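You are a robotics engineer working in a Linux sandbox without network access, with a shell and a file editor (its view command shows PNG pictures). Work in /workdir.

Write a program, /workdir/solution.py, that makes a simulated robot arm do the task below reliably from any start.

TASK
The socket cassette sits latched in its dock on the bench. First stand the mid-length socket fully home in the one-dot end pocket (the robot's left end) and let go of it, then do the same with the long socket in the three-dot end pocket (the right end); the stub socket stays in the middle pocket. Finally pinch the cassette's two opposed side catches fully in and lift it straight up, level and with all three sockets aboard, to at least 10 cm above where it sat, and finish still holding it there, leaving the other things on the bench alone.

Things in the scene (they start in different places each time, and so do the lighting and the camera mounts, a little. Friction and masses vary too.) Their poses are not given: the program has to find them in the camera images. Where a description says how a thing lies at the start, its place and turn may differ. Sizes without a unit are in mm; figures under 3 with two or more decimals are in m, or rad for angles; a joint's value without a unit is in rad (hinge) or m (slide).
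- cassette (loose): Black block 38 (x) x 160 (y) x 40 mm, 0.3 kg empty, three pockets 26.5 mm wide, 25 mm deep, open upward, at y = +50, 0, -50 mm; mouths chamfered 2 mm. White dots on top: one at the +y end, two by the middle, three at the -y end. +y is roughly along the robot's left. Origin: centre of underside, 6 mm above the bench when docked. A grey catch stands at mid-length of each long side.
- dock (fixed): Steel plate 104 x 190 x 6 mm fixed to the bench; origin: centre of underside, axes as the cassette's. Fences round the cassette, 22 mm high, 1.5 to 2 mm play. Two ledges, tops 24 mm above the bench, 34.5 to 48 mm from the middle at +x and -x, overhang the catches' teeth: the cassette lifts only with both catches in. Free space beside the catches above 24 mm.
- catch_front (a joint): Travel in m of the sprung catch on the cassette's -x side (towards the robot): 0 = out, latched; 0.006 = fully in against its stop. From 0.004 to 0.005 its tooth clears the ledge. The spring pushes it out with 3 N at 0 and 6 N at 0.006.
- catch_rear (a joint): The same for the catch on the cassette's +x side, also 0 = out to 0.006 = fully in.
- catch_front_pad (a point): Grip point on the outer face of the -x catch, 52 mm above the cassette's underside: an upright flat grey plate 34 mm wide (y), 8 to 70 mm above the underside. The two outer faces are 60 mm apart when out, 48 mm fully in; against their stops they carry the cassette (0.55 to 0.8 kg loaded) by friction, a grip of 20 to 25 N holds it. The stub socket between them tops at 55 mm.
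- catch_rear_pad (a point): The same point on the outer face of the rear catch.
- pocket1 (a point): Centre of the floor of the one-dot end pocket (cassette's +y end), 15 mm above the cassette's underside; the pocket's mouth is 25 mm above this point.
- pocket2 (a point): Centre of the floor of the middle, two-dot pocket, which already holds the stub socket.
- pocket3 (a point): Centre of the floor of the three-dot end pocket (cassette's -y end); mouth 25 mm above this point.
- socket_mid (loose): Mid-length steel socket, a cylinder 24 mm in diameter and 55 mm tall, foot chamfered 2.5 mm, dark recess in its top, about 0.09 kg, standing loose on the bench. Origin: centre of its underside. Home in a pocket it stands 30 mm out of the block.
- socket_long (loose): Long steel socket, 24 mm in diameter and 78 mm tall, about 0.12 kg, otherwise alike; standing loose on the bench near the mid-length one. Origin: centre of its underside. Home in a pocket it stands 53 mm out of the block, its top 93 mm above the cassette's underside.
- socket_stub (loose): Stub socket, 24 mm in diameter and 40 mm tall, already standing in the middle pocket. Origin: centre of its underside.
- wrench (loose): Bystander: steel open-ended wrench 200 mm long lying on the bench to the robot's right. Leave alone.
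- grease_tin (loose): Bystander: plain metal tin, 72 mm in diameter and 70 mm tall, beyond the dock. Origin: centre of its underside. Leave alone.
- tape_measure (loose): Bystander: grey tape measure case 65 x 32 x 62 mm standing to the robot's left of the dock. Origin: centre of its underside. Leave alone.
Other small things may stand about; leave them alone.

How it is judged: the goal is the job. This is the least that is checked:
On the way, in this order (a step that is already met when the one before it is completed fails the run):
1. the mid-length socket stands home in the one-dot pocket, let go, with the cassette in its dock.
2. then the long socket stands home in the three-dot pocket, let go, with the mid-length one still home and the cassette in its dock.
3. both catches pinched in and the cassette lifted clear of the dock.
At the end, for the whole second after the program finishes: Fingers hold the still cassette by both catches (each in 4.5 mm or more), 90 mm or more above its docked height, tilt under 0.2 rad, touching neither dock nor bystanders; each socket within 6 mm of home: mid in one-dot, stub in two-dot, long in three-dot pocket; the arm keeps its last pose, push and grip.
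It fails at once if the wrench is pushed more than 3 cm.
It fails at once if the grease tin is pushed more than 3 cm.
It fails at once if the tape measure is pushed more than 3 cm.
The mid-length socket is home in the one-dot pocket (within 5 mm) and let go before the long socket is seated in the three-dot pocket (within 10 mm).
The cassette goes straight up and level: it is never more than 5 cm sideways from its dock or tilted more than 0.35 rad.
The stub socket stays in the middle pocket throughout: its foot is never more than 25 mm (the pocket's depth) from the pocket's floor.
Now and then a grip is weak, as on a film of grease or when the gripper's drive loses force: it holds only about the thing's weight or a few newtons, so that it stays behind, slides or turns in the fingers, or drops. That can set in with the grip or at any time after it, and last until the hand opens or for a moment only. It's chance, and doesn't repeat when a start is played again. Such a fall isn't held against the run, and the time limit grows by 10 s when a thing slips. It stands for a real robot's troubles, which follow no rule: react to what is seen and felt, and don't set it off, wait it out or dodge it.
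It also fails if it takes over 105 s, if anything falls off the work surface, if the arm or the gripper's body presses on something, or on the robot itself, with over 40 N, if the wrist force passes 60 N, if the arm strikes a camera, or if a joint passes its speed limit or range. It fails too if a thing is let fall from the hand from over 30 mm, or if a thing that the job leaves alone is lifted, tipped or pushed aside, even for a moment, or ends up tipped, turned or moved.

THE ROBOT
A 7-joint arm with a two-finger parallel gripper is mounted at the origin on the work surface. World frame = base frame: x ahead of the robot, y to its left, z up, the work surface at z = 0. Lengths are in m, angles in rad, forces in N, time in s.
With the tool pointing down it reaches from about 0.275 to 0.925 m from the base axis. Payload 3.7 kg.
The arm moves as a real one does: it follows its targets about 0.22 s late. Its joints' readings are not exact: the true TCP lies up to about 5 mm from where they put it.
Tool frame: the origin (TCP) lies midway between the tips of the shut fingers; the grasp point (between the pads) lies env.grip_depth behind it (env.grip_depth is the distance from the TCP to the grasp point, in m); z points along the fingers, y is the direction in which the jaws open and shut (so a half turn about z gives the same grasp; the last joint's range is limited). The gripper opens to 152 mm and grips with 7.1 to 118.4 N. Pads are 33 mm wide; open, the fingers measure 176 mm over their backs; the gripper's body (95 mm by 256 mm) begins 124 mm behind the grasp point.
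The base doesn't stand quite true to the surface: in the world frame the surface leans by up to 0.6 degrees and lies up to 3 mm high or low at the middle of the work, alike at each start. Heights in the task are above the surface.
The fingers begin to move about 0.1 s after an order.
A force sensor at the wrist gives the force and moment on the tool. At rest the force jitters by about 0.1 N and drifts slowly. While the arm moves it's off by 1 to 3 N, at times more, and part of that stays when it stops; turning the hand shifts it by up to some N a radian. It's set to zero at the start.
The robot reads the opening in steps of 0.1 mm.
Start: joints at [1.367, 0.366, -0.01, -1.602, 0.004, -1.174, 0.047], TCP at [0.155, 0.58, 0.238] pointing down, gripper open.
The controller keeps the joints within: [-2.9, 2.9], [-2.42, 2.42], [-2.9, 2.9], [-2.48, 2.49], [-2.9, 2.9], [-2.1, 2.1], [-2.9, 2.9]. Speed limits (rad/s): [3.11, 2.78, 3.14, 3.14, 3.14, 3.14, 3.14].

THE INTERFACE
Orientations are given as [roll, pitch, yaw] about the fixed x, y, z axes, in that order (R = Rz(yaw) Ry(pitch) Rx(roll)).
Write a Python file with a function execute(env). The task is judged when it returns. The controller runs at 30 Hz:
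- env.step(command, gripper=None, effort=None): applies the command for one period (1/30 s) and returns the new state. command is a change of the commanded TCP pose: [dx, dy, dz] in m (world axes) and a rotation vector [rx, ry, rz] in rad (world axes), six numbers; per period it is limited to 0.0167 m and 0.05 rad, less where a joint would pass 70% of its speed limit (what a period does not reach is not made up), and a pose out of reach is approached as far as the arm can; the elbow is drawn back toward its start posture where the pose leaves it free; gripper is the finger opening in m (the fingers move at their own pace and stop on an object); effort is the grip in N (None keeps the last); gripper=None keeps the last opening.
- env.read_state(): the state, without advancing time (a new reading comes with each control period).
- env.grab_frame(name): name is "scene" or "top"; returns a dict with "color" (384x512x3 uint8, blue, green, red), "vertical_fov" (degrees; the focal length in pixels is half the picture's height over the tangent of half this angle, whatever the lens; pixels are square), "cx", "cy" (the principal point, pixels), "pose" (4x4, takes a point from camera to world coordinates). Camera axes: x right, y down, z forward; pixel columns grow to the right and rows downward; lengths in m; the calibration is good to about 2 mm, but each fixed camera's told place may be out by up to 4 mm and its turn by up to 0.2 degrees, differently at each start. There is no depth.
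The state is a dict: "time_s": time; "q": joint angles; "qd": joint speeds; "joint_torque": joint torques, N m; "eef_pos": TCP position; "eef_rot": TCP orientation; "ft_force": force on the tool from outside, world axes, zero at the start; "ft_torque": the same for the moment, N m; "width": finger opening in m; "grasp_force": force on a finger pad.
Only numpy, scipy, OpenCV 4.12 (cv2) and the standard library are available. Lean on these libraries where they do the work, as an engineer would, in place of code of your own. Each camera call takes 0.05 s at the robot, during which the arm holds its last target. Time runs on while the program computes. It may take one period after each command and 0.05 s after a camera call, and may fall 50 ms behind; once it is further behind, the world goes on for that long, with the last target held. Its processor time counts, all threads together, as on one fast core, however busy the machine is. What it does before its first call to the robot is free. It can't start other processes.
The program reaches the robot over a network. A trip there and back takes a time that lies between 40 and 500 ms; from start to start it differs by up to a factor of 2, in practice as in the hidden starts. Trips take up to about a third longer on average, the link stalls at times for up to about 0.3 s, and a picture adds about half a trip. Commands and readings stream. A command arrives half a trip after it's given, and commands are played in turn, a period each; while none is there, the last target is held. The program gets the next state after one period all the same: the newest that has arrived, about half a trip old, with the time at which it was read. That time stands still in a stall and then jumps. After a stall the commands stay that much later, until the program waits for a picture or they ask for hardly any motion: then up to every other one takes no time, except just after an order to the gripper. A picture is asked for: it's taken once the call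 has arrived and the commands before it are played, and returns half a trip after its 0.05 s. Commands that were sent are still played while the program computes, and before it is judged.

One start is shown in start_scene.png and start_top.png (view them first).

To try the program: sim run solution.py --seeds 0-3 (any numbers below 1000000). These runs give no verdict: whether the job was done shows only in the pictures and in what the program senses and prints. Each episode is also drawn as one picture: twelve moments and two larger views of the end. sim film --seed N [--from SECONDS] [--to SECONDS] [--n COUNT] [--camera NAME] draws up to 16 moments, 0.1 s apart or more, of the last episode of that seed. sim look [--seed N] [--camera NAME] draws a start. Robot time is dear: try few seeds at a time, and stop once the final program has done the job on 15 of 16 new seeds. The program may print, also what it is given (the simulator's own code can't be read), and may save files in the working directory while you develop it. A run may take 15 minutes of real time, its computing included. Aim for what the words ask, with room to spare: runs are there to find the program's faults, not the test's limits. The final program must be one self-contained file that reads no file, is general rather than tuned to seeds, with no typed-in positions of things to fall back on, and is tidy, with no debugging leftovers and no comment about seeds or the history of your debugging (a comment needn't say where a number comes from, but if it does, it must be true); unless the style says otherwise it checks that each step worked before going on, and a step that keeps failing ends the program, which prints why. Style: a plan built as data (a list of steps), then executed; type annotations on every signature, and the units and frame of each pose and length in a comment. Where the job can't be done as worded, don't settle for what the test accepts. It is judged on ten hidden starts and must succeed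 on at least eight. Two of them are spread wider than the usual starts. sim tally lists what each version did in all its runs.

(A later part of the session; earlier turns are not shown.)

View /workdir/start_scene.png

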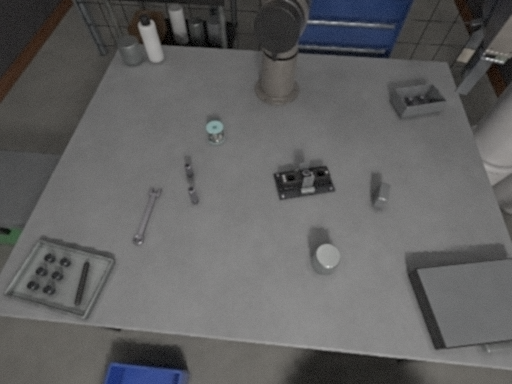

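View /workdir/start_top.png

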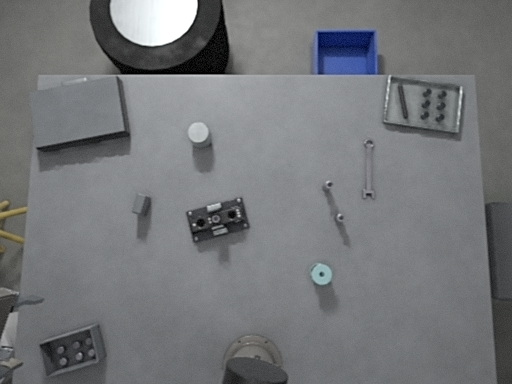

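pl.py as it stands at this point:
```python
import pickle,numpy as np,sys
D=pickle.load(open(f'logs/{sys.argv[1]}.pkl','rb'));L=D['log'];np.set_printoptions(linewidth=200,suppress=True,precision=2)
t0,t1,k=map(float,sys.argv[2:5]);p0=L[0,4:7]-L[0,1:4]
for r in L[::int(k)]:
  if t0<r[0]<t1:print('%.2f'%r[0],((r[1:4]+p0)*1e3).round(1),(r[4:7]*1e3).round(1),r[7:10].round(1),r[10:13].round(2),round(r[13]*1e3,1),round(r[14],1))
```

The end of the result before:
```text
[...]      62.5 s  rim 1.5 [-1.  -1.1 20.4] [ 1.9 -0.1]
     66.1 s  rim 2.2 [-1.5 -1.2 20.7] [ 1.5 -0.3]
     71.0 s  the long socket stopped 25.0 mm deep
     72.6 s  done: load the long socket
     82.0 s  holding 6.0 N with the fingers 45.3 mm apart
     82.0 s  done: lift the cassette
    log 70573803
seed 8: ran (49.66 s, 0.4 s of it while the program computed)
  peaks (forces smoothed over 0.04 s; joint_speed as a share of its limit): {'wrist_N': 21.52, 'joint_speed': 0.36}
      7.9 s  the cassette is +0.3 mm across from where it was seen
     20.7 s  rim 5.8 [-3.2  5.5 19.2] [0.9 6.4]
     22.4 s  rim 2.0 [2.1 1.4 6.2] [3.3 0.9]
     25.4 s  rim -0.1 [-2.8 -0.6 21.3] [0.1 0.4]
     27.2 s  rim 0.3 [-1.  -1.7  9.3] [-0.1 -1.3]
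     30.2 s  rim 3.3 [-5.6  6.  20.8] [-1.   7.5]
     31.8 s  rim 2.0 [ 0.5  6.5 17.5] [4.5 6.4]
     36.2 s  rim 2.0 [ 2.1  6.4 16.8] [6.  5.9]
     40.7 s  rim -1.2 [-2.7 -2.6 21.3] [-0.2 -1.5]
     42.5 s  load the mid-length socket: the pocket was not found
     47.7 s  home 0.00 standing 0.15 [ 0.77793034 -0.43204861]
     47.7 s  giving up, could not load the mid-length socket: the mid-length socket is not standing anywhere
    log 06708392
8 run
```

```bash
cd /workdir; python3 pl.py 75633706 32.5 45 3; sim film --seed 4 --from 32 --to 53 --n 6 --camera top
```

```text
32.52 [578.  163.4 105.7] [578.  163.8 112.9] [-0.5  0.1 -1.7] [-0.02 -0.02  0.01] 24.0 9.8
32.62 [578.  163.4 104.8] [577.9 163.8 110.2] [-0.4 -0.1 -1. ] [-0.02 -0.02  0.01] 24.0 9.8
32.73 [578.  163.4 103.8] [578.  163.8 108.8] [ 0.3  0.1 -1.2] [-0.02 -0.02 -0.  ] 24.0 9.8
32.83 [578.  163.4 102.8] [578.2 163.8 107.9] [-0.1  0.1 -0.8] [-0.02 -0.02 -0.  ] 24.0 9.8
32.92 [578.  163.4 101.8] [578.2 163.8 107.1] [-0.3 -0.4 -1.2] [-0.03 -0.02 -0.  ] 24.0 9.8
33.02 [578.  163.4 100.9] [578.2 163.8 106. ] [-0.1 -0.  -1.1] [-0.02 -0.02 -0.01] 24.0 9.8
33.12 [578.  163.4  99.9] [578.2 163.8 105.1] [-0.2 -0.4 -1. ] [-0.02 -0.01  0.  ] 24.0 9.8
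33.22 [578.  163.4  98.9] [578.2 163.8 104.1] [-0.2  0.  -1.4] [-0.01 -0.01 -0.  ] 24.0 9.8
33.32 [578.  163.4  98. ] [578.2 163.8 103.1] [ 0.4 -0.2 -0.7] [-0.02 -0.01  0.01] 24.0 9.8
33.42 [578.  163.4  97.3] [578.4 164.  102.4] [-1.1  1.3  8.2] [ 0.31  0.38 -0.02] 24.0 10.0
33.51 [578.  163.4  97.3] [578.6 164.4 102.1] [-2.6  2.3 14.5] [ 0.56  0.69 -0.03] 24.0 10.0
33.62 [578.  163.4  97.3] [579.4 164.7 101.8] [-2.3  2.6 20.1] [ 0.63  0.51 -0.01] 23.9 10.2
33.73 [578.  163.4  97.3] [580.3 164.9 101.3] [-1.   2.7 22. ] [ 0.6   0.28 -0.01] 23.8 10.2
33.83 [578.  163.4  97.3] [580.7 165.  100.9] [-1.2  2.6 22.2] [ 0.64  0.21 -0.  ] 23.7 10.2
33.84 [578.  163.4  97.3] [580.7 165.  100.9] [-0.9  2.7 22.2] [0.64 0.2  0.  ] 23.7 10.1
33.84 [578.  163.4  97.3] [580.7 165.  100.9] [-0.9  2.7 22.2] [0.64 0.2  0.  ] 23.7 10.1
34.11 [578.  163.4  97.6] [580.7 165.2 100.6] [-1.3  2.7 23.7] [0.74 0.26 0.  ] 23.7 10.2
34.23 [578.  163.4  99.7] [580.7 165.1 100.6] [-1.4  2.7 23.8] [ 0.75  0.31 -0.01] 23.7 10.2
34.31 [578.  163.4 103.2] [580.6 165.2 100.6] [-1.4  2.9 24.2] [ 0.76  0.31 -0.  ] 23.8 10.2
34.42 [578.  163.4 105.4] [580.6 165.2 100.6] [-1.7  2.7 24.1] [ 0.77  0.34 -0.01] 23.8 10.2
34.52 [578.3 163.9 105.6] [580.5 165.1 100.6] [-1.6  2.3 23.8] [ 0.75  0.29 -0.  ] 23.8 10.2
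34.62 [579.2 165.5 105.6] [580.5 165.1 100.6] [-1.6  2.8 23.6] [0.74 0.28 0.01] 23.8 10.2
34.70 [579.5 166.  105.6] [580.5 165.  100.6] [-1.4  2.5 23.2] [0.74 0.27 0.01] 23.8 10.2
34.82 [579.5 166.  105.6] [579.4 164.4 100.6] [ 0.   2.  17.7] [ 0.36 -0.42  0.01] 23.9 10.3
34.92 [579.5 166.  105.6] [578.5 164.1 100.6] [ 1.9  0.3 14.7] [ 0.09 -0.88  0.01] 24.0 10.4
35.02 [579.5 166.  105.6] [577.6 164.3 100.4] [-1.1  0.8 -0.9] [0.2  0.15 0.  ] 23.8 9.9
35.12 [579.5 166.  105.6] [575.6 164.2 100.5] [-0.1 -0.  -0.9] [ 0.03 -0.1   0.01] 23.8 9.9
35.23 [579.5 166.  105.6] [576.2 164.8 101.5] [ 0.4  0.1 -0.9] [ 0.02 -0.04  0.01] 23.8 9.9
35.33 [579.5 166.  105.6] [577.4 165.3 102.5] [-0.  -0.2 -1.7] [-0.01 -0.04  0.  ] 23.8 9.9
35.40 [579.5 166.  105.6] [578.  165.6 103. ] [-0.3  0.1 -1.4] [-0.01 -0.04 -0.01] 23.8 9.9
35.52 [579.5 166.  105.6] [578.5 165.9 103.5] [ 0.1 -0.1 -1.2] [-0.01 -0.03  0.01] 23.8 9.9
35.61 [579.5 166.  105.6] [578.8 166.1 103.9] [ 0.2 -0.1 -1.4] [-0.03 -0.02 -0.  ] 23.8 9.9
35.72 [579.5 166.  105.6] [579.2 166.6 105.2] [ 0.1 -0.1 -1.2] [-0.03 -0.04 -0.01] 23.8 9.9
35.82 [579.5 166.  105. ] [579.4 167.1 105.9] [ 0.2 -0.  -1. ] [-0.01 -0.02 -0.  ] 23.8 9.9
35.92 [579.5 166.  104. ] [579.6 166.6 106.2] [ 0.2 -0.3 -1.1] [-0.02 -0.02 -0.01] 23.8 9.9
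36.01 [579.5 166.  103. ] [579.6 166.3 106.3] [-0.  -0.6 -1. ] [-0.02 -0.03 -0.01] 23.8 9.9
36.12 [579.5 166.  102. ] [579.6 166.3 106.3] [ 0.   0.1 -1.4] [-0.01 -0.02 -0.  ] 23.8 9.9
36.22 [579.5 166.  101. ] [579.6 166.4 106.3] [-0.2 -0.1 -1.3] [-0.01 -0.01  0.01] 23.8 9.9
36.32 [579.5 166.  100. ] [579.6 166.5 106.3] [-0.2  0.2 -1.2] [-0.01 -0.02 -0.  ] 23.8 9.9
36.41 [579.5 166.   99. ] [579.6 166.5 106.3] [-0.  -0.1 -1.4] [-0.02 -0.01 -0.  ] 23.8 9.9
36.52 [579.5 166.   98. ] [580.4 166.9 106.3] [-0.6  0.1 -1.1] [-0.01  0.01 -0.01] 23.8 9.9
36.61 [579.5 166.   97. ] [581.7 167.4 106.3] [-0.2  0.1 -1.1] [-0.01 -0.01 -0.01] 23.8 9.9
36.72 [579.5 166.   96. ] [583.  167.3 106.2] [-0.   0.1 -1.1] [-0.02 -0.03  0.  ] 23.8 9.9
36.82 [579.5 166.   95. ] [583.6 167.2 104.6] [-0.5  0.1 -0.9] [-0.03 -0.   -0.  ] 23.8 9.9
36.92 [579.5 166.   94.4] [582.2 167.  101.6] [-1.3 -0.4  6.8] [-0.18  0.07 -0.  ] 23.8 10.0
37.02 [579.5 166.   94. ] [582.1 167.  100.9] [-2.   0.1 23.5] [-0.03  0.37 -0.01] 23.9 10.3
37.12 [579.5 166.   94. ] [582.9 167.4 100.5] [-1.3 -0.4 22.4] [-0.06  0.23 -0.  ] 23.8 10.2
37.22 [579.5 166.   94. ] [583.5 167.6 100. ] [-1.6  0.2 21.9] [-0.06  0.2   0.01] 23.7 10.1
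37.27 [579.5 166.   94. ] [583.7 167.8  99.6] [-1.5  0.1 21.8] [-0.06  0.18 -0.01] 23.7 10.1
37.27 [579.5 166.   94. ] [583.7 167.8  99.6] [-1.5  0.1 21.8] [-0.06  0.18 -0.01] 23.7 10.1
37.52 [579.5 166.   94. ] [583.2 167.1  98.3] [-0.9 -0.1 22.2] [0.03 0.16 0.02] 23.8 10.0
37.62 [579.5 166.   94.8] [583.2 167.   98.3] [-1.4  0.2 22.4] [0.07 0.25 0.02] 23.8 10.0
37.73 [579.5 166.   98. ] [583.2 167.   98.3] [-1.4  0.5 22.1] [0.07 0.21 0.01] 23.8 10.0
37.83 [579.5 166.  101.7] [583.2 167.   98.3] [-1.2  0.3 21.9] [0.06 0.22 0.01] 23.8 10.0
37.92 [579.5 166.  103.3] [583.2 166.9  98.3] [-1.5  0.4 21.6] [0.06 0.22 0.01] 23.8 10.0
38.00 [580.8 166.8 103.3] [583.2 166.9  98.4] [-1.3  0.2 21.5] [0.06 0.22 0.01] 23.8 10.0
38.12 [582.  167.5 103.3] [583.2 166.9  98.4] [-1.2  0.2 21.2] [0.07 0.22 0.02] 23.8 10.0
38.23 [582.  167.5 103.3] [582.3 166.5  98.3] [ 1.2 -0.6 16.1] [-0.25 -0.61 -0.  ] 23.9 10.2
38.33 [582.  167.5 103.3] [581.3 166.   98.3] [ 2.8 -1.4 11.5] [-0.45 -1.03 -0.01] 23.9 10.3
38.40 [582.  167.5 103.3] [580.3 165.8  98.2] [1.8 0.  3.4] [-0.03 -0.53  0.01] 23.8 9.7
38.51 [582.  167.5 103.3] [578.  165.1  98.3] [-1.6  0.3 -1.8] [-0.02  0.09  0.01] 23.7 9.9
38.62 [582.  167.5 103.3] [579.6 165.6  99.7] [-0.2 -0.6 -1.1] [-0.02 -0.05  0.  ] 23.7 9.9
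38.73 [582.  167.5 103.3] [580.8 166.1 100.7] [ 0.1 -0.  -1.3] [-0.01 -0.04  0.  ] 23.7 9.9
38.83 [582.  167.5 103.3] [581.3 166.2 101.2] [-0.4 -0.1 -1.2] [-0.02 -0.03  0.01] 23.7 9.9
38.92 [582.  167.5 103.3] [581.5 166.3 101.7] [-0.3 -0.3 -1.5] [-0.   -0.03  0.  ] 23.7 9.9
39.02 [582.  167.5 103.3] [582.  166.5 102.9] [ 0.   0.2 -1.2] [-0.01 -0.01  0.  ] 23.7 9.9
39.12 [582.  167.5 102.7] [582.3 166.6 103.7] [ 0.1  0.1 -0.9] [-0.02 -0.03  0.01] 23.7 9.9
39.23 [582.  167.5 101.7] [582.5 166.7 104.1] [ 0.1 -0.  -0.8] [-0.01 -0.02  0.  ] 23.7 9.9
39.33 [582.  167.5 100.7] [582.5 166.7 104.1] [-0.4  0.1 -1.1] [-0.02 -0.01 -0.02] 23.7 9.9
39.41 [582.  167.5  99.8] [582.4 166.8 104.1] [-0.2 -0.9 -0.9] [-0.07 -0.02 -0.01] 23.7 9.9
39.50 [582.  167.5  98.8] [582.3 167.3 104.1] [ 0.1 -0.1 -1.1] [ 0.02 -0.02 -0.  ] 23.7 9.9
39.62 [582.  167.5  97.8] [582.2 167.9 104.1] [ 0.5  0.4 -1.4] [-0.01 -0.01 -0.  ] 23.7 9.9
39.73 [582.  167.5  96.9] [582.1 168.4 104. ] [-0.1  0.6 -1.2] [ 0.01 -0.01  0.  ] 23.7 9.9
39.83 [582.  167.5  95.9] [582.5 168.8 104. ] [-0.5  0.3 -1.2] [-0.01  0.01  0.01] 23.7 9.9
39.92 [582.  167.5  94.9] [584.  169.5 104. ] [-0.2  0.2 -1.1] [ 0.01 -0.01  0.01] 23.7 9.9
40.02 [582.  167.5  93.9] [585.1 169.8 104. ] [-0.3 -0.1 -1. ] [-0.03 -0.    0.01] 23.7 9.9
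40.12 [582.  167.5  93. ] [585.8 170.1 102.7] [-0.5 -0.3 -1.1] [-0.02  0.   -0.  ] 23.7 9.9
40.19 [582.  167.5  92.3] [585.3 169.9 100.9] [-0.2  0.2 -1.5] [-0.03 -0.03  0.01] 23.7 9.9
40.32 [582.  167.5  91.1] [584.2 169.3  98.4] [ 0.1 -1.8 22.2] [-0.54 -0.12 -0.  ] 23.7 10.0
40.42 [582.  167.5  91.1] [585.  169.6  98.1] [-0.4 -1.5 22.5] [-0.49 -0.04 -0.  ] 23.7 10.0
40.52 [582.  167.5  91.1] [585.4 169.7  97.7] [-0.8 -1.5 21.1] [-0.38  0.1  -0.01] 23.6 10.0
40.62 [582.  167.5  91.1] [585.6 169.8  97.2] [-1.2 -1.  21. ] [-0.3   0.21 -0.  ] 23.6 10.0
40.72 [582.  167.5  91.1] [585.6 169.8  96.5] [-0.6 -1.1 20.9] [-0.26  0.16  0.  ] 23.6 10.0
40.83 [582.  167.5  91.1] [585.3 169.6  95.6] [-0.8 -1.4 21.3] [-0.39  0.07 -0.01] 23.6 10.0
40.92 [582.  167.5  91.1] [585.3 169.6  95.2] [-0.6 -1.2 21.3] [-0.39  0.07  0.  ] 23.6 10.0
41.02 [582.  167.5  92.7] [585.3 169.6  95.2] [-0.9 -1.4 22.9] [-0.41  0.12  0.  ] 23.6 10.0
41.12 [582.  167.5  96.3] [585.3 169.7  95.2] [-0.9 -1.1 22.8] [-0.39  0.14  0.  ] 23.6 10.0
41.22 [582.  167.5  99.4] [585.3 169.7  95.2] [-0.8 -1.4 23. ] [-0.39  0.15  0.01] 23.6 10.0
41.32 [582.2 167.5 100.2] [585.3 169.7  95.2] [-0.7 -1.3 22.9] [-0.39  0.15  0.  ] 23.6 10.0
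41.42 [583.9 167.3 100.2] [585.3 169.7  95.2] [-0.9 -1.5 22.9] [-0.38  0.15  0.01] 23.6 10.0
41.52 [585.  167.2 100.2] [585.3 169.7  95.2] [-0.3 -1.2 22.4] [-0.37  0.05 -0.01] 23.6 10.0
41.62 [585.  167.2 100.2] [584.3 169.3  95.1] [ 2.1 -1.7 14.7] [-0.6  -0.86 -0.02] 23.7 10.1
41.72 [585.  167.2 100.2] [583.2 169.   95.1] [ 2.3 -1.2 11.4] [-0.53 -0.95 -0.02] 23.7 10.1
41.80 [585.  167.2 100.2] [582.4 168.7  95.1] [ 2.5 -1.2  8.4] [-0.35 -0.84 -0.  ] 23.7 10.1
41.92 [585.  167.2 100.2] [581.5 168.5  95.1] [ 0.6 -0.6  4.4] [-0.14 -0.48 -0.01] 23.7 10.0
42.02 [585.  167.2 100.2] [581.1 168.4  95.6] [-0.7 -0.2 -1.3] [-0.02  0.   -0.  ] 23.7 9.9
42.12 [585.  167.2 100.2] [581.6 168.6  96.4] [-0.2 -0.2 -0.9] [ 0.   -0.03  0.01] 23.7 9.9
42.23 [585.  167.2 100.2] [582.7 169.   97.3] [-0.1 -0.1 -1.3] [-0.02 -0.04  0.01] 23.7 9.9
42.33 [585.  167.2 100.2] [583.2 169.2  97.8] [ 0.   0.  -0.8] [-0.01 -0.04 -0.  ] 23.7 9.9
42.42 [585.  167.2 100.2] [583.5 169.3  98.1] [ 0.3  0.2 -1.8] [-0.01 -0.05 -0.01] 23.7 9.9
42.52 [585.  167.2 100.2] [583.9 169.4  99.1] [-0.   0.2 -1.3] [-0.01 -0.03  0.  ] 23.7 9.9
42.62 [585.  167.2  99.9] [584.4 169.2 100.2] [ 0.2 -0.4 -0.7] [-0.06 -0.04  0.  ] 23.7 9.9
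42.72 [585.  167.2  98.9] [584.8 168.6 100.7] [ 0.6 -0.1 -1. ] [-0.01 -0.03 -0.  ] 23.7 9.9
42.83 [585.  167.2  98. ] [585.  168.  100.9] [ 0.3 -0.3 -1.4] [-0.04 -0.03 -0.  ] 23.7 9.9
42.92 [585.  167.2  97. ] [585.1 167.8 100.9] [ 0.   0.1 -1.3] [-0.01 -0.01  0.02] 23.7 9.9
43.02 [585.  167.2  96. ] [585.1 167.7 100.9] [ 0.1 -0.  -1.2] [-0.02 -0.03  0.  ] 23.7 9.9
43.12 [585.  167.2  95.1] [585.  168.1 100.8] [ 0.1  0.2 -1.1] [-0.01 -0.03  0.01] 23.7 9.9
43.23 [585.  167.2  94.1] [585.  168.3 100.8] [ 0.   0.  -1.2] [-0.02 -0.02  0.  ] 23.7 9.9
43.32 [585.  167.2  93.1] [585.  168.3 100.8] [-0.3 -0.  -1.3] [-0.02  0.   -0.  ] 23.7 9.9
43.41 [585.  167.2  92.1] [586.4 168.8 100.8] [-0.1 -0.4 -1. ] [-0.01 -0.02 -0.  ] 23.7 9.9
43.52 [585.  167.2  91.2] [587.8 169.2 100.8] [-0.3 -0.1 -1.3] [-0.02 -0.    0.01] 23.7 9.9
43.61 [585.  167.2  90.2] [588.7 169.5 100.4] [-0.1 -0.  -1. ] [-0.02  0.02  0.01] 23.7 9.9
43.73 [585.  167.2  89.3] [588.4 169.4  97.8] [ 0.7  0.3 -1.3] [-0.01 -0.05 -0.01] 23.7 9.9
43.83 [585.  167.2  88.6] [586.8 168.7  95.2] [-0.8 -1.5 17.2] [-0.36  0.16 -0.  ] 23.7 9.9
43.92 [585.  167.2  88.6] [587.4 168.9  94.7] [-0.4 -1.7 21.9] [-0.49  0.1  -0.  ] 23.6 10.0
44.02 [585.  167.2  88.6] [587.8 169.   94.4] [-1.3 -0.8 21.3] [-0.25  0.38 -0.  ] 23.6 10.0
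44.12 [585.  167.2  88.6] [588.  169.1  93.8] [-1.9 -0.7 21.3] [-0.16  0.6  -0.01] 23.6 10.0
44.21 [585.  167.2  88.6] [588.  169.1  93.2] [-2.3 -0.5 21.1] [-0.1   0.57 -0.01] 23.6 10.0
44.32 [585.  167.2  88.6] [587.7 169.   92.5] [-1.8 -0.7 21.1] [-0.2  0.4 -0. ] 23.6 10.0
44.42 [585.  167.2  88.8] [587.8 169.   92.4] [-1.7 -0.6 22.3] [-0.2   0.46 -0.  ] 23.6 10.0
44.52 [585.  167.2  90.9] [587.8 169.   92.4] [-1.8 -0.7 22.3] [-0.2   0.48 -0.01] 23.6 10.0
44.61 [585.  167.2  94.1] [587.8 169.   92.4] [-1.9 -0.7 22.6] [-0.2   0.48 -0.01] 23.6 10.0
44.72 [585.  167.2  95.4] [587.8 169.   92.4] [-2.1 -0.4 22.6] [-0.2   0.49 -0.01] 23.6 10.0
44.83 [583.7 167.4  95.4] [587.8 169.   92.4] [-1.7 -0.4 22.4] [-0.2   0.47 -0.01] 23.6 10.0
44.92 [581.1 167.8  95.4] [587.8 169.   92.4] [-1.8 -0.5 22.7] [-0.2   0.47  0.  ] 23.6 10.0
picture: /workdir/pics/part_0_4.png
```

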